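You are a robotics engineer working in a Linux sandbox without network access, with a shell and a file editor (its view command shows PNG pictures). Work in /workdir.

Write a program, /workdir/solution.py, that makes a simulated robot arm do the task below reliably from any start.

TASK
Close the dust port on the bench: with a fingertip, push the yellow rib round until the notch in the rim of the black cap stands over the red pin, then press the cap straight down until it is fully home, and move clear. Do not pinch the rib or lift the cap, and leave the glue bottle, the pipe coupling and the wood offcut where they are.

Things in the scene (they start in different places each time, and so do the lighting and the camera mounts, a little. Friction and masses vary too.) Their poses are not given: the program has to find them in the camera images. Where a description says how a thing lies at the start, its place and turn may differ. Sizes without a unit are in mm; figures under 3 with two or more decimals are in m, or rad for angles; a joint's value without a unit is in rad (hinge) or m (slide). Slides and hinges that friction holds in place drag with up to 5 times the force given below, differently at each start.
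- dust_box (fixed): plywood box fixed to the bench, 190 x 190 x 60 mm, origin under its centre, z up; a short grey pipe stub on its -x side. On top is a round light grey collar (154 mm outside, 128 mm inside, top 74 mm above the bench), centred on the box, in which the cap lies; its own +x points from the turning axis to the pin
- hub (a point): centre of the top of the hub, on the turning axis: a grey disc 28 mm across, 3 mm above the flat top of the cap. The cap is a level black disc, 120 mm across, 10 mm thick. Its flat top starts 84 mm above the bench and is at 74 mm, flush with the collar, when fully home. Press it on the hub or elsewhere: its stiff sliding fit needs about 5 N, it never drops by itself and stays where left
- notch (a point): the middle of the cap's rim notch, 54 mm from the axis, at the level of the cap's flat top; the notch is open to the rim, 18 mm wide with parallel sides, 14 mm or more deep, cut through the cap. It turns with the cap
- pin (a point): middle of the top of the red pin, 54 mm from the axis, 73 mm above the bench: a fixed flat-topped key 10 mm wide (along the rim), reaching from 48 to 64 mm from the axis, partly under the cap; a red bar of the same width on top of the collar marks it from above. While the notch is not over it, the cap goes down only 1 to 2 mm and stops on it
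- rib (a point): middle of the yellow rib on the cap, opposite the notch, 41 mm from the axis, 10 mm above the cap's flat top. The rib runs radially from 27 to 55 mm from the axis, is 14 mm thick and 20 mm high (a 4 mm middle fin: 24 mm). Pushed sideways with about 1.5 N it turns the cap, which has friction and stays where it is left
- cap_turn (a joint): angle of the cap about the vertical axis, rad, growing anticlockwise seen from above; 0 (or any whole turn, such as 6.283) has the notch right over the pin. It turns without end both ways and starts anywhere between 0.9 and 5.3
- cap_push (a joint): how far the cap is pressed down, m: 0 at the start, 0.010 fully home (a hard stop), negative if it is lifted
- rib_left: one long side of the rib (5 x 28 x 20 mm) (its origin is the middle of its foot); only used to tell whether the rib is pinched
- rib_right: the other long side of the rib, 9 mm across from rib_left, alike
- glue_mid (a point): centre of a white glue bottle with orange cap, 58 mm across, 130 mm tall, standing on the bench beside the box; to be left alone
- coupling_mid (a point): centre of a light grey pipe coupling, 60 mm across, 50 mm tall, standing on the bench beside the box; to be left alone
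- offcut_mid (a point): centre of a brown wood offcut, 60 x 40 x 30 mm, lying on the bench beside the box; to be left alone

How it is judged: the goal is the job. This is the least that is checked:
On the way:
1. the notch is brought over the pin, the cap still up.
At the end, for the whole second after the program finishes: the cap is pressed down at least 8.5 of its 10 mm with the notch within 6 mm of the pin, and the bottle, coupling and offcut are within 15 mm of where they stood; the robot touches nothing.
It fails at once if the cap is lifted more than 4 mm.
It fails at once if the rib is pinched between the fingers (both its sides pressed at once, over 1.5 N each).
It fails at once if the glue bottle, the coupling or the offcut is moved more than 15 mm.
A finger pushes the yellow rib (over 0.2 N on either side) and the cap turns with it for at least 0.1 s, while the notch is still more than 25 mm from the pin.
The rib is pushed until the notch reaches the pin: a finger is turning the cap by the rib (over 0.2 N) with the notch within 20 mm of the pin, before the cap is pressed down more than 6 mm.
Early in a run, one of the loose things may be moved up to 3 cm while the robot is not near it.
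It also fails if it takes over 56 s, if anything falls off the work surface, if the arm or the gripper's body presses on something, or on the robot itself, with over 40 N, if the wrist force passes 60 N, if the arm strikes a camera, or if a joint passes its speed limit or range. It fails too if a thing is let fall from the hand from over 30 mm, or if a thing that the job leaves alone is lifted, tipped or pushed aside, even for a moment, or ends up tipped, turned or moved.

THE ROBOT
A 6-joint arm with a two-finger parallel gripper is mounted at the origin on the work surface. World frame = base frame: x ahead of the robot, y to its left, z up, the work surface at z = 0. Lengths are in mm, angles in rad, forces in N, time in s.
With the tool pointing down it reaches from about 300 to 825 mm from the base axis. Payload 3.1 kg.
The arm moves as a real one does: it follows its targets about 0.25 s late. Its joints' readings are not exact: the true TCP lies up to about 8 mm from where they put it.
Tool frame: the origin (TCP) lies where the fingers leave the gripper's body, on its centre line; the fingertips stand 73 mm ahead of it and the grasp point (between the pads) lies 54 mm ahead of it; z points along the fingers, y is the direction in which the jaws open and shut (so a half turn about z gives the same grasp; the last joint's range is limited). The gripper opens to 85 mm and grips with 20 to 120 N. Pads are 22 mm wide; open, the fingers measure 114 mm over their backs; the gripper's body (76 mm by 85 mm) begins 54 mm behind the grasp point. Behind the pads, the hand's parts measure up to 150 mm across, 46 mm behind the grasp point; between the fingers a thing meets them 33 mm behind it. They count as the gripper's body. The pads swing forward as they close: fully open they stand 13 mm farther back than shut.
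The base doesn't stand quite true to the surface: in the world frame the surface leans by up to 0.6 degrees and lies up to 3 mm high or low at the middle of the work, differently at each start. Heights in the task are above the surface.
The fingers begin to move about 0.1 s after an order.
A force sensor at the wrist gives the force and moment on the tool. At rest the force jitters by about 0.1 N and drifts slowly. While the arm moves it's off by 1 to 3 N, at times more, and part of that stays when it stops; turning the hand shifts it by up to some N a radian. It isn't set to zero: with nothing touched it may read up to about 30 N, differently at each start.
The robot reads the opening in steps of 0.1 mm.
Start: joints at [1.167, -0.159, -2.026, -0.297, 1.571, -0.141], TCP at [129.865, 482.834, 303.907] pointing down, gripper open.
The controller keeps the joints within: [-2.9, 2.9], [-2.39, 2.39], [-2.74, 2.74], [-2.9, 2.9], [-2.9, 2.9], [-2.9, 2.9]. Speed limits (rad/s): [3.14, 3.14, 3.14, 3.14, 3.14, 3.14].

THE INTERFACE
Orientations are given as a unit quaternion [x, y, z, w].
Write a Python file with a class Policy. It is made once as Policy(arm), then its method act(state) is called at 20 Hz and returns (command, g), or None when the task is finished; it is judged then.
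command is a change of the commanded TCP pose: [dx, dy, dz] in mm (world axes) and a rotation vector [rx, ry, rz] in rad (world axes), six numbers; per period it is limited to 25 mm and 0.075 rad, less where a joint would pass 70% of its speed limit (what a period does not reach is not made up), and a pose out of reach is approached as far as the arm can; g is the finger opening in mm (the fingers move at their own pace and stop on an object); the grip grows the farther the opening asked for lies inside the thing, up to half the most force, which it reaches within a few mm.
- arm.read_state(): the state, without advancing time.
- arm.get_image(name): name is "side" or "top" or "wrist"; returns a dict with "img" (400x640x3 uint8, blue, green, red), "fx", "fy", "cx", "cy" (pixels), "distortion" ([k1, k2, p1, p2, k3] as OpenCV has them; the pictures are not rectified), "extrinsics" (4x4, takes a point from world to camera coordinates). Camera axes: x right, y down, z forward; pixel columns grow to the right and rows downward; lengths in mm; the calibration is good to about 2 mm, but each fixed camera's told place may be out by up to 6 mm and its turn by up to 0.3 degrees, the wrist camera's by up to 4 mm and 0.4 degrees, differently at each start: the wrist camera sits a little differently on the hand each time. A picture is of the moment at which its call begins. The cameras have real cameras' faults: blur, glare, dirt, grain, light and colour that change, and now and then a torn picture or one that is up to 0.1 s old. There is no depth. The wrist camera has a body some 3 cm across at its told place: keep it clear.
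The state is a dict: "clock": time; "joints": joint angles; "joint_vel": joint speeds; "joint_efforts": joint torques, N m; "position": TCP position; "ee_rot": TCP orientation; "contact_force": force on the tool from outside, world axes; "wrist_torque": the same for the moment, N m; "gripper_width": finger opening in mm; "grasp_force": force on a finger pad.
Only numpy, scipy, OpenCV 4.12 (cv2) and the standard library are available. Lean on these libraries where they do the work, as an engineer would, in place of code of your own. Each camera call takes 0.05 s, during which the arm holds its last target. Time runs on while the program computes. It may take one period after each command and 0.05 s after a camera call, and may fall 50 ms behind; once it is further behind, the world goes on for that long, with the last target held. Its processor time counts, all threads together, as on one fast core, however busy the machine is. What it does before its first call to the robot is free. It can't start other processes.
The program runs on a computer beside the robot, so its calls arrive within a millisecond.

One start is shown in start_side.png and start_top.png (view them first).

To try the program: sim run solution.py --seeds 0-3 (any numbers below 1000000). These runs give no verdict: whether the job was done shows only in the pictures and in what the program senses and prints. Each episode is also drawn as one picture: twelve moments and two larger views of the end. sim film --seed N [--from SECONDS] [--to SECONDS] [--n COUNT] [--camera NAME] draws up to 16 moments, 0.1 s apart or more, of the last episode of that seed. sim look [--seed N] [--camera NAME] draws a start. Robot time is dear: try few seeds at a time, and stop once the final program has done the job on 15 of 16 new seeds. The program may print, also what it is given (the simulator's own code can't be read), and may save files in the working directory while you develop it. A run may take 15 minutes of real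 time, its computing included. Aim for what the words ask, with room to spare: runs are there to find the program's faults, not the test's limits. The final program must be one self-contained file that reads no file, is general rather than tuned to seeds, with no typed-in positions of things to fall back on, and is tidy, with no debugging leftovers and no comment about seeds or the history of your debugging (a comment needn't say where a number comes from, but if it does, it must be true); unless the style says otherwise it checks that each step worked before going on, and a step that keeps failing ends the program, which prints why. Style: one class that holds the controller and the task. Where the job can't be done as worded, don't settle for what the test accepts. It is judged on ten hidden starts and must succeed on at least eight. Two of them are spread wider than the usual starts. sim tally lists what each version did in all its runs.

View /workdir/start_side.png

View /workdir/start_top.png

```bash
cd /workdir; ls -la; sim --help; sim run --help; sim look --help; sim film --help; nproc
```

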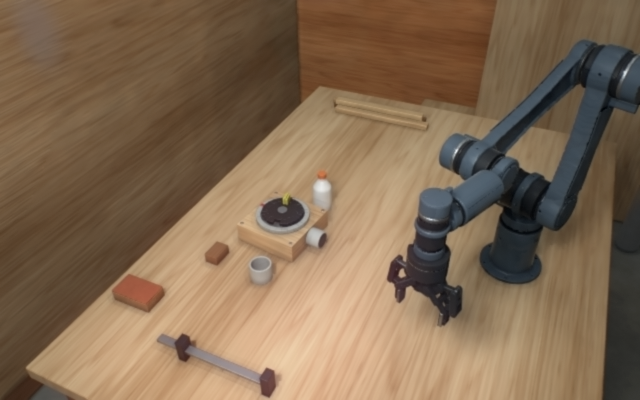

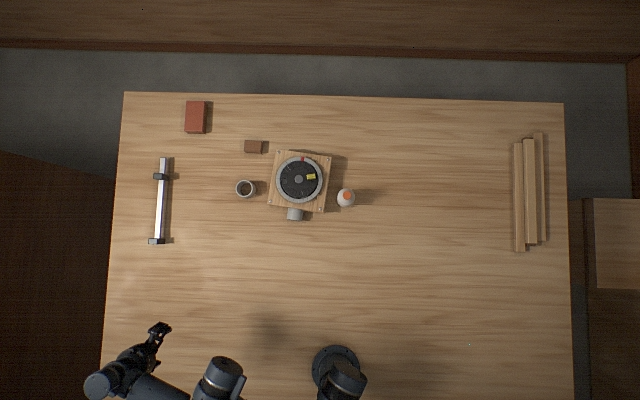

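```text
total 656
drwxr-xr-x  3 agent agent   4096 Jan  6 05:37 .
drwxr-xr-x 23 root  root    4096 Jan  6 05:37 ..
drwxr-xr-x  2 agent agent   4096 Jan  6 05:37 pics
-rw-r--r--  1 agent agent 281772 Jan  1  1970 start_side.png
-rw-r--r--  1 agent agent 374571 Jan  1  1970 start_top.png
usage: sim [-h] {run,look,film,tally} ...

positional arguments:
  {run,look,film,tally}

options:
  -h, --help            show this help message and exit
usage: sim run [-h] [--seeds SEEDS] [--film] program

positional arguments:
  program

options:
  -h, --help     show this help message and exit
  --seeds SEEDS
  --film
usage: sim look [-h] [--seed SEED] [--camera CAMERA]

options:
  -h, --help       show this help message and exit
  --seed SEED
  --camera CAMERA
usage: sim film [-h] [--seed SEED] [--from START] [--to STOP] [--n N]
                [--camera CAMERA]

options:
  -h, --help       show this help message and exit
  --seed SEED
  --from START
  --to STOP
  --n N
  --camera CAMERA
4
```

```bash
cd /workdir; for s in 1 2 3 4 5 6; do sim look --seed $s --camera top; done; sim look --seed 1 --camera wrist; ls pics; python3 -c "import matplotlib; print('mpl')"
```

```text
picture: /workdir/pics/look_1.png
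picture: /workdir/pics/look_2.png
picture: /workdir/pics/look_3.png
picture: /workdir/pics/look_4.png
picture: /workdir/pics/look_5.png
picture: /workdir/pics/look_6.png
picture: /workdir/pics/look_7.png
look_1.png
look_2.png
look_3.png
look_4.png
look_5.png
look_6.png
look_7.png
Traceback (most recent call last):
  File "<string>", line 1, in <module>
    import matplotlib; print('mpl')
    ^^^^^^^^^^^^^^^^^
ModuleNotFoundError: No module named 'matplotlib'
```

```bash
cd /workdir; python3 -c "
import cv2,numpy as np
I=[cv2.imread(f'pics/look_{i}.png') for i in range(1,7)]
print(I[0].shape)
cv2.imwrite('m.png',np.vstack([np.hstack(I[i:i+2]) for i in (0,2,4)]))"
```

View /workdir/m.png

View /workdir/pics/look_7.png

```text
(400, 640, 3)
```

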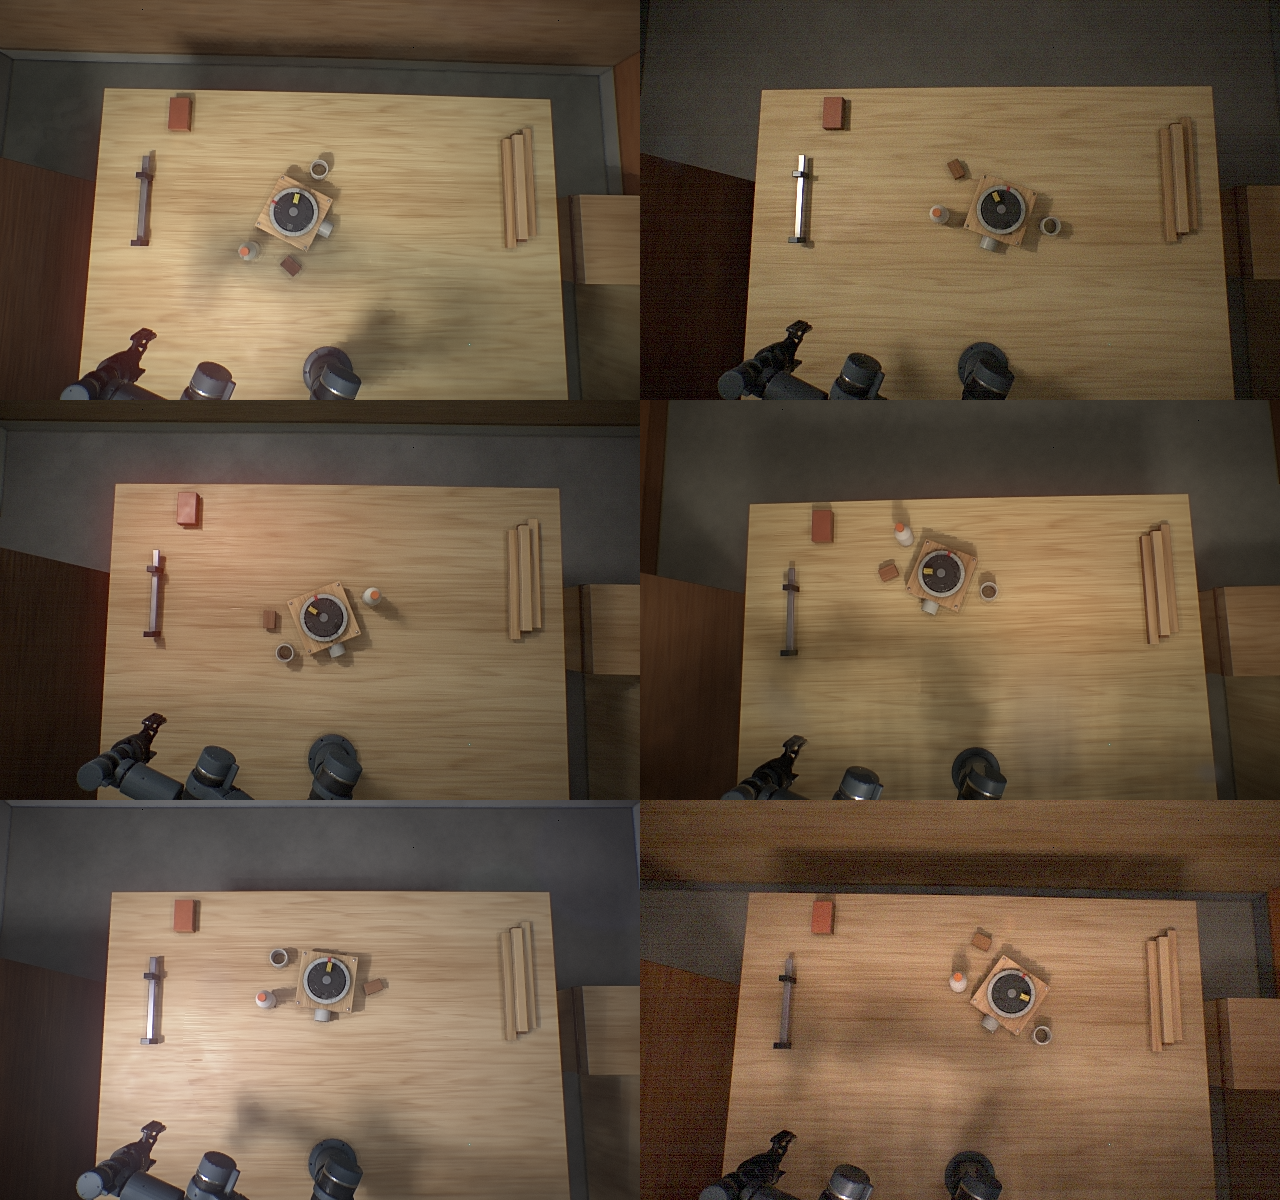

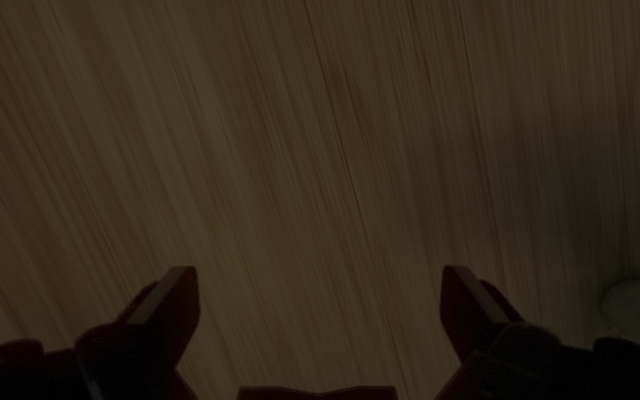

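```bash
mkdir -p /workdir/dev/data; cd /workdir; cat > dev/probe.py <<'E'
import numpy as np, cv2, pickle, time
from scipy.spatial.transform import Rotation as Rot
np.set_printoptions(precision=3,suppress=True,linewidth=150)
def project(c,P):
    E=np.array(c['extrinsics']); q=P@E[:3,:3].T+E[:3,3]
    x=q[...,0]/q[...,2]; y=q[...,1]/q[...,2]; k1,k2,p1,p2,k3=c['distortion']
    r=x*x+y*y; d=1+r*(k1+r*(k2+r*k3))
    return np.stack([c['fx']*(x*d+2*p1*x*y+p2*(r+2*x*x))+c['cx'],c['fy']*(y*d+p1*(r+2*y*y)+2*p2*x*y)+c['cy']],-1)
class Policy:
    def __init__(s,arm):
        s.arm=arm; s.gen=s.run(); s.log=[]; s.tr=[]
    def act(s,st):
        s.st=st; s.tr.append(st)
        return next(s.gen,None)
    def snap(s,n):
        c=s.arm.get_image(n); s.log.append((n,c,s.arm.read_state())); return c
    def move(s,p,R,T,g=0):
        p0=s.p.copy(); R0=s.R; rv=(R*R0.inv()).as_rotvec(); n=int(T*20)
        for i in range(1,n+1):
            u=i/n; u=u*u*(3-2*u)
            pn=p0+(p-p0)*u; Rn=Rot.from_rotvec(rv*u)*R0
            c=np.r_[pn-s.p,(Rn*s.R.inv()).as_rotvec()]; s.p=pn; s.R=Rn
            yield c,g
        for i in range(14): yield np.zeros(6),g
        print(s.st['clock'],s.p,np.array(s.st['position']),np.array(s.st['joints']),np.array(s.st['contact_force']))
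    def run(s):
        print(s.st)
        s.p=np.array(s.st['position']); s.R=Rot.from_quat(s.st['ee_rot']); print(s.R.as_matrix())
        for n in ('side','wrist','top'):
            c=s.snap(n); print(n,{k:v for k,v in c.items() if k not in('img','extrinsics')}); T=np.linalg.inv(c['extrinsics']); print(T)
            if n=='wrist': print('in tool',s.R.inv().apply(T[:3,3]-s.p),s.R.as_matrix().T@T[:3,:3])
        X,Y=np.meshgrid(np.arange(200,900,3.),np.arange(-450,450,3.))
        uv=project(c,np.dstack([X,Y,X*0+80])).astype('f4')
        g=cv2.remap(cv2.cvtColor(c['img'],6),uv,None,1).astype('f4')
        r=np.hypot(*np.mgrid[-26:27,-26:27])*3
        t=np.where(r<14,.4,np.where(r<63,0,1)).astype('f4')
        m=cv2.matchTemplate(g,t,cv2.TM_CCOEFF_NORMED,mask=(r<76).astype('f4')); m[~np.isfinite(m)]=0
        _,v,_,l=cv2.minMaxLoc(m); C=np.array([X[0,l[0]+26],Y[l[1]+26,0]]); print(v,C)
        R0=s.R
        yaw=np.arctan2(C[1],C[0])-np.arctan2(s.p[1],s.p[0])
        R=Rot.from_rotvec([0,0,yaw])*R0
        yield from s.move(np.r_[C,300],R,2.5)
        s.snap('wrist');s.snap('top');s.snap('side')
        for z in (240,200):
            yield from s.move(np.r_[C,z],R,1)
            s.snap('wrist')
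        yield from s.move(np.r_[C,240],Rot.from_rotvec([0,0,1.5])*R,2)
        s.snap('wrist');s.snap('side')
        pickle.dump((s.log,s.tr),open(f'/workdir/dev/data/probe_{int(C[0])}_{int(C[1])}.pkl','wb'))
E
sim run dev/probe.py --seeds 1; ls dev/data
```

```text
seed 1: ran (11.1 s)
  peaks (forces smoothed over 0.04 s; joint_speed as a share of its limit): {'wrist_N': 2.31, 'joint_speed': 0.34}
  printed:
    {'clock': 0.0, 'joints': array([ 1.172, -0.153, -2.033, -0.29 ,  1.574, -0.141]), 'joint_vel': array([ 0.005,  0.025, -0.025,  0.015,  0.003,  0.001]), 'joint_efforts': array([ -0.122, -13.998,  18.258,  -4.464,   0.004,   0.012]), 'position': array([126.092, 481.259, 296.214]), 'ee_rot': array([ 0.792,  0.61 , -0.009,  0.003]), 'contact_force': array([ 0.689, -4.396, -1.993]), 'wrist_torque': array([-0.042,  0.02 , -0.045]), 'grasp_force': 0.0, 'gripper_width': 85.36200000000001}
    [[ 0.255  0.967 -0.011]
     [ 0.967 -0.255 -0.016]
     [-0.018 -0.006 -1.   ]]
    side {'fx': 537.64, 'fy': 537.64, 'cx': 319.5, 'cy': 199.5, 'distortion': array([0., 0., 0., 0., 0.])}
    [[  -0.909   -0.255    0.33    14.306]
     [  -0.417    0.544   -0.728 1173.55 ]
     [   0.006   -0.799   -0.601 1039.572]
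     [   0.       0.       0.       1.   ]]
    wrist {'fx': 406.37222222222226, 'fy': 406.37222222222226, 'cx': 323.2611111111111, 'cy': 197.55555555555554, 'distortion': array([0., 0., 0., 0., 0.])}
    [[  0.967  -0.243  -0.079 144.198]
     [ -0.255  -0.926  -0.277 546.933]
     [ -0.006   0.288  -0.958 363.789]
     [  0.      0.      0.      1.   ]]
    in tool [ 66.861   0.324 -68.825] [[-0.    -0.963 -0.27 ]
     [ 1.    -0.    -0.   ]
     [ 0.    -0.27   0.963]]
    top {'fx': 359.50000000000006, 'fy': 359.11111111111114, 'cx': 327.5388888888889, 'cy': 200.0, 'distortion': array([-0.055,  0.064,  0.   , -0.   , -0.021])}
    [[   0.014   -0.994    0.104  432.778]
     [  -1.      -0.017   -0.024   43.623]
     [   0.026   -0.103   -0.994 1214.029]
     [   0.       0.       0.       1.   ]]
    0.8540425896644592 [512. 123.]
    3.35 [512. 123. 300.] [515.638 124.693 307.655] [ 0.105 -0.067 -1.934 -0.296  1.57  -0.125] [-0.073 -4.715 -2.555]
    5.2 [512. 123. 240.] [515.798 124.571 247.815] [ 0.104  0.007 -2.044 -0.48   1.571 -0.125] [ 0.168 -4.491 -2.445]
    6.95 [512. 123. 200.] [515.784 124.656 207.774] [ 0.104  0.077 -2.103 -0.608  1.571 -0.125] [ 0.137 -4.426 -2.527]
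    9.7 [512. 123. 240.] [515.666 124.647 247.382] [ 0.104  0.007 -2.045 -0.481  1.571 -1.625] [ 1.185 -4.254 -2.514]
seed 1 drawn, picture: /workdir/pics/film_1_1.png
1 run
probe_512_123.pkl
```

```bash
cd /workdir; python3 -c "
import cv2,numpy as np,pickle
np.set_printoptions(precision=2,suppress=True,linewidth=150)
L,tr=pickle.load(open('dev/data/probe_512_123.pkl','rb'))
I=[c['img'] for n,c,s in L]
I=[I[k] for k in (3,6,7,8,5,9)]
cv2.imwrite('m.png',np.vstack([np.hstack(I[i:i+2]) for i in (0,2,4)]))
for s in tr[:140:2]: print(round(s['clock'],2),s['position'],s['contact_force'],s['gripper_width'])
"
```

View /workdir/m.png

```text
0.0 [126.09 481.26 296.21] [ 0.69 -4.4  -1.99] 85.36200000000001
0.25 [126.09 481.19 295.98] [ 1.14 -4.31 -3.22] 85.36200000000001
0.35 [126.2  481.23 296.27] [-0.17 -3.79 -1.82] 73.185
0.45 [129.31 480.06 298.27] [ 0.01 -4.27 -2.63] 59.04
0.55 [135.39 476.54 301.83] [ 0.97 -2.84 -1.6 ] 43.91100000000001
0.65 [143.7  469.81 303.17] [ 0.57 -4.14 -3.86] 28.167
0.75 [154.62 460.88 304.59] [ 1.03 -3.66 -4.7 ] 12.3
0.85 [167.6  449.43 305.27] [-0.34 -4.76 -3.37] 0.24600000000000002
0.95 [182.64 435.81 305.54] [ 0.83 -4.28 -2.67] 0.0
1.05 [199.68 420.37 305.83] [-1.04 -4.53 -0.97] 0.0
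1.15 [218.42 403.34 306.09] [-1.35 -5.43 -4.51] 0.0
1.25 [238.57 384.99 306.35] [ 0.47 -4.13 -2.5 ] 0.0
1.35 [259.83 365.57 306.57] [ 0.32 -4.37 -1.71] 0.0
1.45 [281.89 345.34 306.79] [ 2.6  -3.07 -3.38] 0.0
1.55 [304.46 324.57 306.99] [ 0.18 -3.4  -2.17] 0.0
1.65 [326.23 302.81 306.88] [-0.81 -2.14 -2.55] 0.0
1.75 [347.07 280.76 303.84] [-0.42 -3.94 -4.18] 0.0
1.85 [368.78 259.86 303.61] [ 1.25 -3.75  0.92] 0.0
1.95 [390.38 239.75 304.06] [ 2.3  -3.43 -3.52] 0.0
2.05 [411.04 220.39 304.35] [-0.07 -4.22 -2.1 ] 0.0
2.15 [430.51 202.09 304.62] [ 0.85 -2.54 -3.16] 0.0
2.25 [448.49 185.11 304.85] [ 2.37 -4.17 -3.55] 0.0
2.35 [464.73 169.64 305.04] [ 0.29 -4.01 -1.63] 0.0
2.45 [479.05 155.58 305.17] [-0.05 -6.09 -2.2 ] 0.0
2.55 [492.11 143.12 306.1 ] [ 0.19 -4.07 -3.55] 0.0
2.65 [502.77 131.68 306.85] [ 1.37 -4.63 -1.48] 0.0
2.75 [508.98 127.49 307.09] [ 0.31 -5.23 -1.5 ] 0.0
2.85 [512.43 125.54 307.25] [ 0.56 -4.76 -2.51] 0.0
2.95 [514.12 124.98 307.4 ] [-0.3  -4.69 -2.58] 0.0
3.05 [514.93 124.82 307.52] [ 0.07 -4.78 -2.75] 0.0
3.15 [515.33 124.77 307.59] [ 0.19 -4.44 -2.44] 0.0
3.25 [515.53 124.73 307.63] [ 0.26 -4.32 -2.75] 0.0
3.35 [515.64 124.69 307.65] [-0.07 -4.72 -2.56] 0.0
3.6 [515.75 124.6  307.68] [ 0.08 -4.43 -2.82] 0.0
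3.7 [516.06 124.62 307.76] [-0.06 -4.64 -2.95] 0.0
3.8 [517.14 124.73 308.02] [ 0.4  -4.58 -2.65] 0.0
3.9 [517.8  124.8  305.59] [-0.48 -4.33 -2.34] 0.0
4.0 [517.04 124.71 297.91] [-0.26 -4.28 -3.09] 0.0
4.1 [516.64 124.67 289.73] [-0.25 -4.39 -2.58] 0.0
4.2 [516.37 124.64 281.04] [-0.02 -4.9  -2.43] 0.0
4.3 [516.2  124.62 272.4 ] [ 0.99 -4.4  -2.72] 0.0
4.4 [516.07 124.6  264.39] [-0.06 -4.16 -1.55] 0.0
4.5 [515.95 124.59 257.66] [ 0.21 -4.03 -2.07] 0.0
4.6 [515.86 124.57 252.87] [ 0.72 -4.79 -2.26] 0.0
4.7 [515.85 124.57 250.27] [ 0.44 -4.99 -2.97] 0.0
4.8 [515.85 124.57 249.01] [ 0.22 -4.43 -2.35] 0.0
4.9 [515.84 124.58 248.39] [ 0.14 -4.54 -2.36] 0.0
5.0 [515.83 124.58 248.08] [ 0.05 -4.76 -2.34] 0.0
5.1 [515.81 124.58 247.91] [ 0.18 -4.4  -2.62] 0.0
5.2 [515.8  124.57 247.82] [ 0.17 -4.49 -2.45] 0.0
5.35 [515.79 124.57 247.74] [ 0.17 -4.59 -2.44] 0.0
5.45 [515.83 124.57 247.45] [ 0.25 -4.59 -2.42] 0.0
5.55 [515.84 124.58 246.16] [ 0.56 -4.67 -2.06] 0.0
5.65 [515.83 124.58 243.53] [ 0.59 -4.5  -2.86] 0.0
5.75 [515.83 124.57 239.64] [ 0.23 -3.45 -2.71] 0.0
5.85 [515.83 124.57 234.8 ] [ 0.11 -4.46 -2.56] 0.0
5.95 [515.84 124.57 229.39] [-0.51 -4.44 -2.9 ] 0.0
6.05 [515.83 124.58 223.86] [ 0.53 -5.17 -1.87] 0.0
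6.15 [515.81 124.57 218.65] [ 0.44 -4.28 -2.72] 0.0
6.25 [515.78 124.57 214.22] [ 0.18 -3.96 -2.07] 0.0
6.35 [515.77 124.56 211.09] [-0.16 -4.61 -2.99] 0.0
6.45 [515.78 124.57 209.37] [ 0.35 -4.58 -2.81] 0.0
6.55 [515.81 124.57 208.55] [ 0.22 -4.29 -2.39] 0.0
6.65 [515.81 124.57 208.15] [ 0.21 -4.61 -2.51] 0.0
6.75 [515.81 124.57 207.95] [ 0.31 -4.46 -2.43] 0.0
6.85 [515.8  124.57 207.83] [ 0.24 -4.44 -2.51] 0.0
6.95 [515.78 124.66 207.77] [ 0.14 -4.43 -2.53] 0.0
7.1 [515.77 124.66 207.73] [ 0.23 -4.55 -2.51] 0.0
7.2 [515.77 124.66 207.72] [ 0.14 -4.57 -2.52] 0.0
7.3 [515.77 124.66 207.73] [ 0.07 -5.12 -2.8 ] 0.0
```

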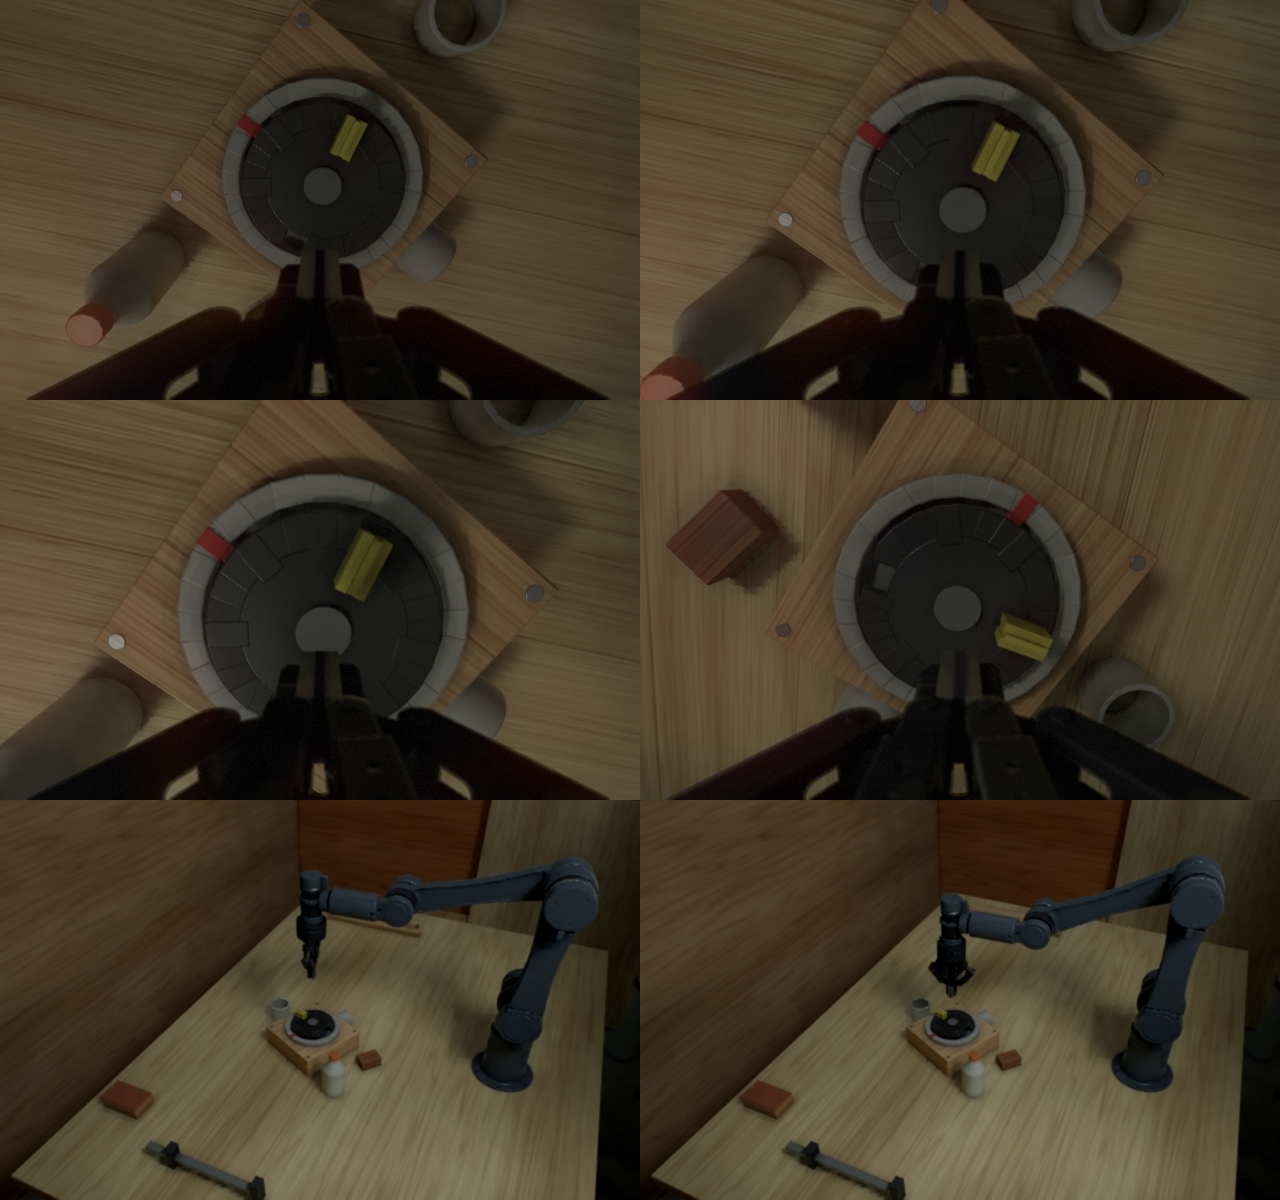

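```bash
cd /workdir; cat > dev/z.py <<'E'
import cv2,numpy as np,pickle,sys
sys.path.insert(0,'dev')
from probe import project
L,tr=pickle.load(open('dev/data/probe_512_123.pkl','rb'))
out=[]
for k in (3,8):
    c=L[k][1]
    Y,X=np.meshgrid(123-np.arange(-100,100,.3),520-np.arange(-100,100,.3))
    uv=project(c,np.dstack([X,Y,X*0+74])).astype('f4')
    g=cv2.remap(c['img'],uv,None,cv2.INTER_CUBIC); out.append(cv2.convertScaleAbs(g,alpha=2.5))
cv2.imwrite('m.png',np.hstack(out))
for k in (3,6,7,8):
    n,c,s=L[k]
    from scipy.spatial.transform import Rotation as R
    T=np.linalg.inv(c['extrinsics']); print(R.from_quat(s['ee_rot']).inv().apply(T[:3,3]-s['position']), R.from_quat(s['ee_rot']).as_matrix()[:,2])
E
python3 dev/z.py
```

View /workdir/m.png

```text
[ 66.881   0.131 -69.485] [-0. -0. -1.]
[ 66.914   0.175 -69.532] [ 0. -0. -1.]
[ 66.91    0.177 -69.525] [ 0.     0.001 -1.   ]
[ 66.91    0.171 -69.407] [-0.  0. -1.]
```

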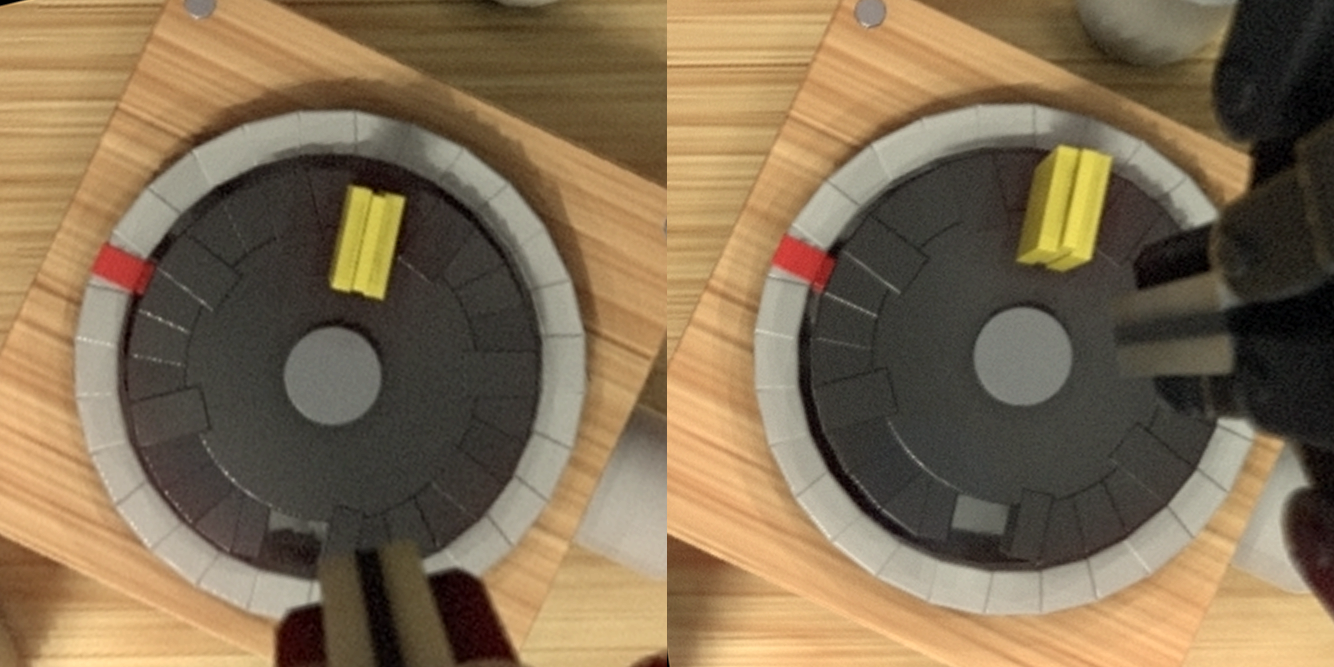

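```bash
cd /workdir; cat > solution.py <<'E'
"""Close the dust port: turn the cap by its rib until the notch is over the pin, then press it home.

The fingers stay shut and serve as one fingertip. A fixed camera finds the port roughly and the wrist
camera measures it. The rib is pushed in strokes along its arc, with a look after each one, and the cap
is then pressed on its hub under force control. Units: mm, rad, N, s.
"""
import cv2
import numpy as np
from scipy.optimize import least_squares
from scipy.spatial.transform import Rotation

PERIOD = 0.05

# The port; heights are above the bench.
COLLAR_Z, COLLAR_INNER, COLLAR_OUTER = 74.0, 64.0, 77.0
CAP_Z = 84.0
HUB_Z, HUB_RADIUS = 87.0, 14.0
RIB_Z, RIB_RADIUS, RIB_HALF_THICKNESS = 94.5, 41.0, 7.0
NOTCH_RADIUS = 54.0
CAP_TRAVEL = 10.0

# The robot.
TIP_LENGTH = 73.0
PAD_HALF_WIDTH = 11.0
WRIST_LIMIT = 2.7           # usable range of the last joint, either way
REACH = (280.0, 850.0)      # distances from the base at which the port is sought

# Looking.
LOOK_Z = 280.0              # height of the TCP
LOOK_AHEAD = 38.0           # the port lies this far along the tool's x, clear of the fingers in the picture

# Turning.
PUSH_RADIUS = 43.0
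PUSH_Z = CAP_Z + 9.0        # height of the fingertip
STANDOFF = RIB_HALF_THICKNESS + PAD_HALF_WIDTH   # from the fingertip's middle to the rib's, in contact
ENTRY_GAP = 10.0            # between finger and rib on the way down
STOP_SHORT = 0.16           # a long stroke leaves this much of the turn to a short one
ALIGNED = 0.028             # the notch clears the pin within about 0.065
MAX_STROKES = 6

# Pressing.
TOUCH_FORCE = 3.0
HOME_FORCE = 33.0           # more than the stiffest fit takes
MAX_PRESSES = 3


class TaskError(Exception):
    """A step failed for good."""


class Policy:
    def __init__(self, arm):
        self.arm = arm
        self.state = None
        self.target = None          # commanded TCP position
        self.attitude = None        # commanded TCP orientation
        self.sightings = []         # (hand yaw, apparent position of the port) of every look
        self.centre = None          # turning axis; its z is the height of the bench
        self.rib = self.pin = None  # directions from the axis
        self.standoffs = {}         # measured STANDOFF for each sense of turning
        self.steps = self.run()

    def act(self, state):
        self.state = state
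        command = next(self.steps, None)
        return None if command is None else (command, 0.0)

    # ---------------------------------------------------------------- task

    def run(self):
        self.adopt_pose()
        try:
            self.centre = self.find_port()
            yield from self.look(self.yaw() + self.wrap(self.bearing(self.centre) - self.bearing(self.target)))
            for _ in range(MAX_PRESSES):
                yield from self.align()
                if (yield from self.press()):
                    self.report("the port is closed")
                    break
                yield from self.look(self.yaw())
            else:
                raise TaskError("the cap will not go home")
        except TaskError as error:
            self.report(f"giving up: {error}")
        yield from self.rise(LOOK_Z - 40.0)
        yield from self.hold(0.4)

    def align(self):
        """Push the rib and look again until the notch is over the pin."""
        for _ in range(MAX_STROKES):
            if abs(self.turn_left()) < ALIGNED:
                return
            sense = np.sign(self.turn_left())
            finger = yield from self.stroke(sense)
            yield from self.look(self.yaw())
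            if finger is not None:
                measured = sense * (self.centre - finger) @ self.heading(self.rib + np.pi / 2)
                self.standoffs[sense] = np.clip(measured, STANDOFF - 7.0, STANDOFF + 7.0)
        if abs(self.turn_left()) >= ALIGNED:
            raise TaskError("the notch will not come over the pin")

    def stroke(self, sense):
        """Come down behind the rib and push it along its arc with the edge of the pads.

        Returns where the fingertip stopped, or None if something was in the way.
        """
        turn = abs(self.turn_left())
        if turn > 2 * STOP_SHORT:
            turn -= STOP_SHORT
        elif sense not in self.standoffs:
            turn -= 0.03
        standoff = self.standoffs.get(sense, STANDOFF)
        start_yaw, turn = self.plan_wrist(sense, turn)
        height = self.centre[2] + PUSH_Z + TIP_LENGTH

        def pose(turned, gap=0.0):
            angle = self.rib + sense * turned
            position = (self.centre + PUSH_RADIUS * self.heading(angle)
                        - sense * (standoff + gap) * self.heading(angle + np.pi / 2))
            return self.at_height(position, height), start_yaw + sense * turned

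        entry, _ = pose(0.0, ENTRY_GAP)
        yield from self.move(self.at_height(entry, height + 35.0), start_yaw)
        yield from self.hold(0.3)
        rest = self.force()
        if not (yield from self.move(entry, start_yaw, speed=50.0, stop=lambda: (self.force() - rest)[2] > 8.0)):
            self.report("the finger met something on its way down")
            return None

        def jammed():
            return np.linalg.norm(self.force() - rest) > 22.0

        arc = PUSH_RADIUS * turn
        length = ENTRY_GAP + arc

        def path(share):
            along = share * length - ENTRY_GAP
            return pose(max(along, 0.0) / PUSH_RADIUS, max(-along, 0.0))

        finger = None
        if (yield from self.follow(path, 0.7 + length / 40.0, jammed)):
            yield from self.hold(0.5)
            finger = np.array(self.state["position"])
        else:
            self.report("the rib is jammed")
        along_arc = sense * self.heading(self.bearing(self.target - self.centre) + np.pi / 2)
        yield from self.move(self.target - 6.0 * along_arc, self.yaw())
        return finger

    def plan_wrist(self, sense, turn):
        """Choose the hand's yaw for a stroke, and shorten the stroke if the last joint would run out."""
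        yaw, joint = self.yaw(), self.state["joints"][5]
        nearest = self.wrap(2 * (self.rib + np.pi / 2 - yaw)) / 2
        options = []
        for change in (nearest, nearest - np.pi, nearest + np.pi):
            start = joint - change      # the joint turns against the yaw, as the tool points down
            if abs(start) < WRIST_LIMIT:
                options.append((min(turn, WRIST_LIMIT + sense * start), -abs(change), yaw + change))
        turn, _, start_yaw = max(options)
        return start_yaw, turn

    def press(self):
        """Press the hub down to the stop; True if the cap sank by its full travel."""
        contact = self.centre[2] + HUB_Z + TIP_LENGTH
        yield from self.move(self.at_height(self.centre, contact + 35.0), self.yaw())
        yield from self.move(self.at_height(self.centre, contact + 8.0), self.yaw())
        yield from self.hold(0.5)
        rest = self.force()

        def load():
            return (self.force() - rest)[2]

        touched = None
        while load() < HOME_FORCE and self.target[2] > contact - 40.0:
            if load() < TOUCH_FORCE:
                touched = self.state["position"][2]
            yield self.command(self.target - [0.0, 0.0, 7.0 * PERIOD], self.attitude)
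        firm = load() >= HOME_FORCE
        yield from self.hold(0.3)
        while load() > TOUCH_FORCE and self.target[2] < contact + 8.0:
            yield self.command(self.target + [0.0, 0.0, 7.0 * PERIOD], self.attitude)
        sunk = touched - self.state["position"][2]
        self.report(f"the cap sank {sunk:.1f} mm")
        return firm and sunk > CAP_TRAVEL - 1.5

    def look(self, yaw):
        """Go above the port and measure its axis, pin and rib with the wrist camera."""
        yield from self.rise(self.centre[2] + CAP_Z + 35.0 + TIP_LENGTH)
        for shift in (0.0, 0.0, 15.0, -15.0):
            place = self.centre - LOOK_AHEAD * self.heading(yaw) + shift * self.heading(yaw + np.pi / 2)
            yield from self.move(self.at_height(place, LOOK_Z + abs(shift)), yaw)
            yield from self.hold(0.55)
            found = self.measure(self.picture("wrist"), self.centre)
            yield from self.hold(PERIOD)
            self.adopt_pose()
            if found is not None:
                seen, self.pin, self.rib = found
                self.sightings.append((yaw, seen))
                self.centre = self.fuse_sightings()
                self.report(f"the notch is {NOTCH_RADIUS * self.turn_left():+.1f} mm from the pin along the rim")
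                return
        raise TaskError("the wrist camera cannot make out the port")

    def turn_left(self):
        return self.wrap(self.pin + np.pi - self.rib)

    def report(self, text):
        print(f"{self.state['clock']:5.1f} s: {text}")

    # ---------------------------------------------------------------- vision

    def picture(self, name):
        """The median of three pictures, which removes grain and tears."""
        shots = [self.arm.get_image(name) for _ in range(3)]
        a, b, c = (shot["img"] for shot in shots)
        median = np.maximum(np.minimum(a, b), np.minimum(np.maximum(a, b), c))
        return dict(shots[1], img=median.astype(np.float32))

    def find_port(self):
        """Rough position of the port, from the fixed cameras."""
        for name in ("top", "top", "side"):
            score, place = self.match_collar(self.picture(name), np.array([500.0, 0.0, 0.0]), 600.0, 3.0)
            if score > 0.55:
                return place
        raise TaskError("the fixed cameras do not show the port")

    def match_collar(self, camera, around, span, step):
        """Best match of a light ring round a dark disc on the collar's plane: (score, position)."""
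        offsets = self.grid(span, step)
        plane = self.sample(camera, around + offsets + [0.0, 0.0, COLLAR_Z])[..., 0]
        radius = np.linalg.norm(self.grid(COLLAR_OUTER + 6.0, step), axis=-1)
        template = np.select([radius < HUB_RADIUS, radius < COLLAR_INNER, radius < COLLAR_OUTER],
                             [0.5, 0.0, 1.0], 0.5).astype(np.float32)
        scores = cv2.matchTemplate(np.ascontiguousarray(plane), template, cv2.TM_CCOEFF_NORMED)
        border = len(template) // 2
        places = around + offsets[border:-border, border:-border]
        distance = np.linalg.norm(places[..., :2], axis=-1)
        scores[(distance < REACH[0]) | (distance > REACH[1])] = -1.0
        best = np.unravel_index(np.argmax(scores), scores.shape)
        return scores[best], places[best]

    def measure(self, camera, around):
        """(position of the port, direction of the pin, direction of the rib), or None if in doubt."""
        _, centre = self.match_collar(camera, around, 125.0, 1.5)
        for window in (6.0, 3.0):
            centre, agreement = self.fit_circles(camera, centre, window)
        if agreement < 0.5 or abs(centre[2]) > 25.0:
            return None

        offsets = self.grid(COLLAR_OUTER, 0.5)
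        radius = np.linalg.norm(offsets, axis=-1)
        on_collar = (radius > COLLAR_INNER + 1.5) & (radius < COLLAR_OUTER - 1.5)
        plane = self.sample(camera, centre + offsets + [0.0, 0.0, COLLAR_Z])
        white = np.maximum(np.median(plane[on_collar], axis=0), 1.0)
        _, green, red = cv2.split(plane / white)
        bar, bar_area = self.blob((red - green) * on_collar, offsets)
        blue, green, _ = cv2.split(self.sample(camera, centre + offsets + [0.0, 0.0, RIB_Z]) / white)
        rib, rib_area = self.blob((green - blue) * (radius < COLLAR_INNER - 1.0), offsets)
        if not (60.0 < bar_area < 170.0 and 300.0 < rib_area < 750.0 and abs(np.linalg.norm(rib) - RIB_RADIUS) < 4.0):
            return None
        return centre, self.bearing(bar), self.bearing(rib)

    def fit_circles(self, camera, centre, window):
        """Fit the port's position to the edges of collar and hub: (position, share of edge points that agree)."""
        spokes = self.heading(np.linspace(0.0, 2 * np.pi, 90, endpoint=False))
        across = np.arange(-window, window + 0.1, 0.25)
        eye = np.linalg.inv(camera["extrinsics"])[:3, 3]
        rays, radii, heights = [], [], []
        for radius, height, outward in ((COLLAR_OUTER, COLLAR_Z, -1), (COLLAR_INNER, COLLAR_Z, 1),
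                                        (HUB_RADIUS, HUB_Z, -1)):
            points = centre + [0.0, 0.0, height] + spokes[:, None] * (radius + across)[:, None]
            blue = cv2.GaussianBlur(self.sample(camera, points)[..., 0], (9, 1), 2.0)
            edge = np.argmax(outward * np.gradient(blue, axis=1), axis=1)
            rays.append(points[np.arange(len(spokes)), edge] - eye)
            radii.append(np.full(len(spokes), radius))
            heights.append(np.full(len(spokes), height))
        rays, radii, heights = map(np.concatenate, (rays, radii, heights))

        def misfit(position):
            hits = eye + rays * ((position[2] + heights - eye[2]) / rays[:, 2])[:, None]
            return np.linalg.norm(hits[:, :2] - position[:2], axis=1) - radii

        fit = least_squares(misfit, centre, loss="cauchy", f_scale=0.5, max_nfev=30)
        return fit.x, np.mean(np.abs(fit.fun) < 1.0)

    def fuse_sightings(self):
        """Position of the port, freed of the camera's mounting error, which turns with the hand."""
        rows, values = [np.array([[0.0, 0.0, 0.2, 0.0], [0.0, 0.0, 0.0, 0.2]])], [np.zeros(2)]
        for yaw, seen in self.sightings:
            rows.append(np.column_stack([np.eye(2), self.heading(yaw)[:2], self.heading(yaw + np.pi / 2)[:2]]))
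            values.append(seen[:2])
        x, y, _, _ = np.linalg.lstsq(np.vstack(rows), np.concatenate(values), rcond=None)[0]
        return np.array([x, y, np.median([seen[2] for _, seen in self.sightings])])

    @staticmethod
    def blob(strength, offsets):
        """Centroid and area of the largest patch that stands out in a map over the offsets."""
        strength = cv2.GaussianBlur(strength.astype(np.float32), (0, 0), 1.0)
        peak = cv2.blur(strength, (11, 11)).max()
        count, labels, stats, _ = cv2.connectedComponentsWithStats((strength > 0.4 * peak).astype(np.uint8))
        if count < 2:
            return np.zeros(3), 0.0
        patch = offsets[labels == 1 + np.argmax(stats[1:, cv2.CC_STAT_AREA])]
        return patch.mean(axis=0), len(patch) * np.linalg.norm(offsets[0, 1] - offsets[0, 0]) ** 2

    @staticmethod
    def sample(camera, points):
        """Colours that the camera sees at a two-dimensional array of world points."""
        pose = np.asarray(camera["extrinsics"])
        local = points @ pose[:3, :3].T + pose[:3, 3]
        x, y = local[..., 0] / local[..., 2], local[..., 1] / local[..., 2]
        k1, k2, p1, p2, k3 = camera["distortion"]
        r2 = x * x + y * y
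        scale = 1 + r2 * (k1 + r2 * (k2 + r2 * k3))
        u = camera["fx"] * (x * scale + 2 * p1 * x * y + p2 * (r2 + 2 * x * x)) + camera["cx"]
        v = camera["fy"] * (y * scale + p1 * (r2 + 2 * y * y) + 2 * p2 * x * y) + camera["cy"]
        return cv2.remap(camera["img"], u.astype(np.float32), v.astype(np.float32), cv2.INTER_LINEAR,
                         borderMode=cv2.BORDER_REPLICATE)

    # ---------------------------------------------------------------- motion

    def adopt_pose(self):
        """Take the pose of the resting arm as the commanded one."""
        self.target = np.array(self.state["position"], dtype=float)
        self.attitude = Rotation.from_quat(self.state["ee_rot"])
        self.turned = None

    def command(self, position, attitude):
        step = np.concatenate([position - self.target, (attitude * self.attitude.inv()).as_rotvec()])
        self.target, self.attitude = position, attitude
        return step

    def follow(self, path, duration, stop=None):
        """Run smoothly along path(0..1) -> (position, yaw), tool down; False if stop() cut it short."""
        count = int(np.ceil(duration / PERIOD))
        for share in np.arange(1, count + 1) / count:
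            if stop is not None and stop():
                return False
            position, yaw = path(share * share * (3 - 2 * share))
            yield self.command(position, Rotation.from_euler("xz", [np.pi, yaw]))
        return True

    def move(self, position, yaw, speed=200.0, stop=None):
        """Straight move; yaw is counted on from the present one, so it may be over half a turn away."""
        start, start_yaw = self.target, self.yaw()
        duration = 0.3 + max(np.linalg.norm(position - start) / speed, abs(yaw - start_yaw) / 0.95)

        def path(share):
            return start + share * (position - start), start_yaw + share * (yaw - start_yaw)

        return (yield from self.follow(path, duration, stop))

    def rise(self, height):
        if self.target[2] < height:
            yield from self.move(self.at_height(self.target, height), self.yaw())

    def hold(self, duration):
        for _ in range(round(duration / PERIOD)):
            yield np.zeros(6)

    def yaw(self):
        """Commanded direction of the tool's x, within half a turn of the arm's own direction."""
        outward = self.bearing(self.target)
        return outward + self.wrap(self.bearing(self.attitude.apply([1.0, 0.0, 0.0])) - outward)

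    def force(self):
        return np.array(self.state["contact_force"], dtype=float)

    # ---------------------------------------------------------------- geometry

    @staticmethod
    def wrap(angle):
        return (angle + np.pi) % (2 * np.pi) - np.pi

    @staticmethod
    def bearing(vector):
        return np.arctan2(vector[1], vector[0])

    @staticmethod
    def heading(angle):
        return np.stack([np.cos(angle), np.sin(angle), np.zeros_like(angle)], axis=-1)

    @staticmethod
    def at_height(position, height):
        return np.array([position[0], position[1], height])

    @staticmethod
    def grid(span, step):
        """Level square grid of offsets out to +-span."""
        ticks = step * np.arange(-round(span / step), round(span / step) + 1)
        x, y = np.meshgrid(ticks, ticks)
        return np.dstack([x, y, np.zeros_like(x)])
E
sed -i '/self.turned = None/d' solution.py
cat > dev/t.py <<'E'
import sys,pickle,numpy as np,time
sys.path.insert(0,'/workdir')
from solution import *
np.set_printoptions(precision=2,suppress=True)
L,tr=pickle.load(open('dev/data/probe_512_123.pkl','rb'))
p=Policy(None)
for k in (0,2):
    c=dict(L[k][1]);c['img']=c['img'].astype('f4');t=time.time();print(p.match_collar(c,np.array([500.,0,0]),600,3),time.time()-t)
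for k in (3,6,7,8):
    c=dict(L[k][1]);c['img']=c['img'].astype('f4');t=time.time();r=p.measure(c,np.array([512.,123,0]));print(r,time.time()-t)
    if r: print(r[1]-r[2],p.fit_circles(c,r[0],3))
E
python3 dev/t.py
cat > dev/mk.sh <<'E'
cat /workdir/solution.py - > /workdir/dev/logged.py <<'X'

import pickle
_P=Policy
class Policy(_P):
    def __init__(s,arm):
        _P.__init__(s,arm); s.tr=[]; s.pics=[]
    def picture(s,n):
        c=_P.picture(s,n); s.pics.append((n,dict(c,img=c['img'].astype('u1')),None if s.centre is None else s.centre.copy())); return c
    def measure(s,c,a):
        r=_P.measure(s,c,a); print('   meas',None if r is None else (r[0].round(1),round(r[1],3),round(r[2],3)),'yaw',round(s.yaw(),2),s.standoffs); return r
    def act(s,st):
        r=_P.act(s,st); s.tr.append((st,s.target.copy(),s.yaw()))
        if r is None:
            f=s.pics[0][1]['extrinsics']; n='%d_%d'%tuple(s.centre[:2]) if s.centre is not None else 'none'
            print('   saved',n,s.centre); pickle.dump((s.pics,s.tr),open(f'/workdir/dev/data/run_{n}.pkl','wb'))
        return r
X
E
```

```text
(np.float32(0.7904805), array([515., 117.,   0.])) 0.04667925834655762
(np.float32(0.8062641), array([512., 123.,   0.])) 0.023670434951782227
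(array([509.93, 124.07,  -0.9 ]), np.float64(1.132891827608207), np.float64(-0.2317203679401417)) 0.029267311096191406
1.3646121955483486 (array([509.94, 124.07,  -0.89]), np.float64(0.9222222222222223))
(array([510.33, 123.81,  -1.16]), np.float64(1.1338815024061941), np.float64(-0.23567729970552187)) 0.03168964385986328
1.369558802111716 (array([510.35, 123.82,  -1.16]), np.float64(0.8407407407407408))
(array([510.63, 123.62,  -1.32]), np.float64(1.1359953703973176), np.float64(-0.2325877441878227)) 0.030116796493530273
1.3685831145851401 (array([510.62, 123.63,  -1.33]), np.float64(0.774074074074074))
(array([512.49, 119.95,  -0.97]), np.float64(1.1278711396865744), np.float64(-0.23393823019165325)) 0.027881622314453125
1.3618093698782276 (array([512.49, 119.95,  -0.97]), np.float64(0.9148148148148149))
```

```bash
cd /workdir; sed -i 's/^WRIST_LIMIT = 2.7 /WRIST_LIMIT = 2.6 /' solution.py; sh dev/mk.sh; sim run dev/logged.py --seeds 1-2
```

```text
seed 1: stopped at 17.59 s: the force at the wrist passed 60 N (17.59 s)
  peaks (forces smoothed over 0.04 s; joint_speed as a share of its limit): {'wrist_N': 60.11, 'joint_speed': 0.32}
  printed:
       meas (array([509.9, 124.1,  -1.3]), np.float64(1.13), np.float64(-0.223)) yaw 0.23 {}
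      3.8 s: the notch is -96.6 mm from the pin along the rim
       meas (array([510.7, 125.5,  -1.3]), np.float64(1.13), np.float64(-2.01)) yaw -0.28 {}
     12.2 s: the notch is -0.1 mm from the pin along the rim
seed 2: stopped at 24.93 s: the force at the wrist passed 60 N (24.93 s)
  peaks (forces smoothed over 0.04 s; joint_speed as a share of its limit): {'wrist_N': 60.15, 'joint_speed': 0.33}
  printed:
       meas (array([503.8, -53. ,  -3.8]), np.float64(-0.334), np.float64(0.439)) yaw -0.11 {}
      4.4 s: the notch is +127.9 mm from the pin along the rim
       meas (array([508.6, -55.5,  -3.6]), np.float64(-0.336), np.float64(2.722)) yaw 1.08 {}
     13.4 s: the notch is +4.5 mm from the pin along the rim
       meas (array([509.4, -55.4,  -3.6]), np.float64(-0.336), np.float64(2.794)) yaw 1.23 {np.float64(1.0): np.float64(18.181264475559352)}
     19.6 s: the notch is +0.6 mm from the pin along the rim
seed 1 drawn, picture: /workdir/pics/film_3_1.png
seed 2 drawn, picture: /workdir/pics/film_3_2.png
2 run
```

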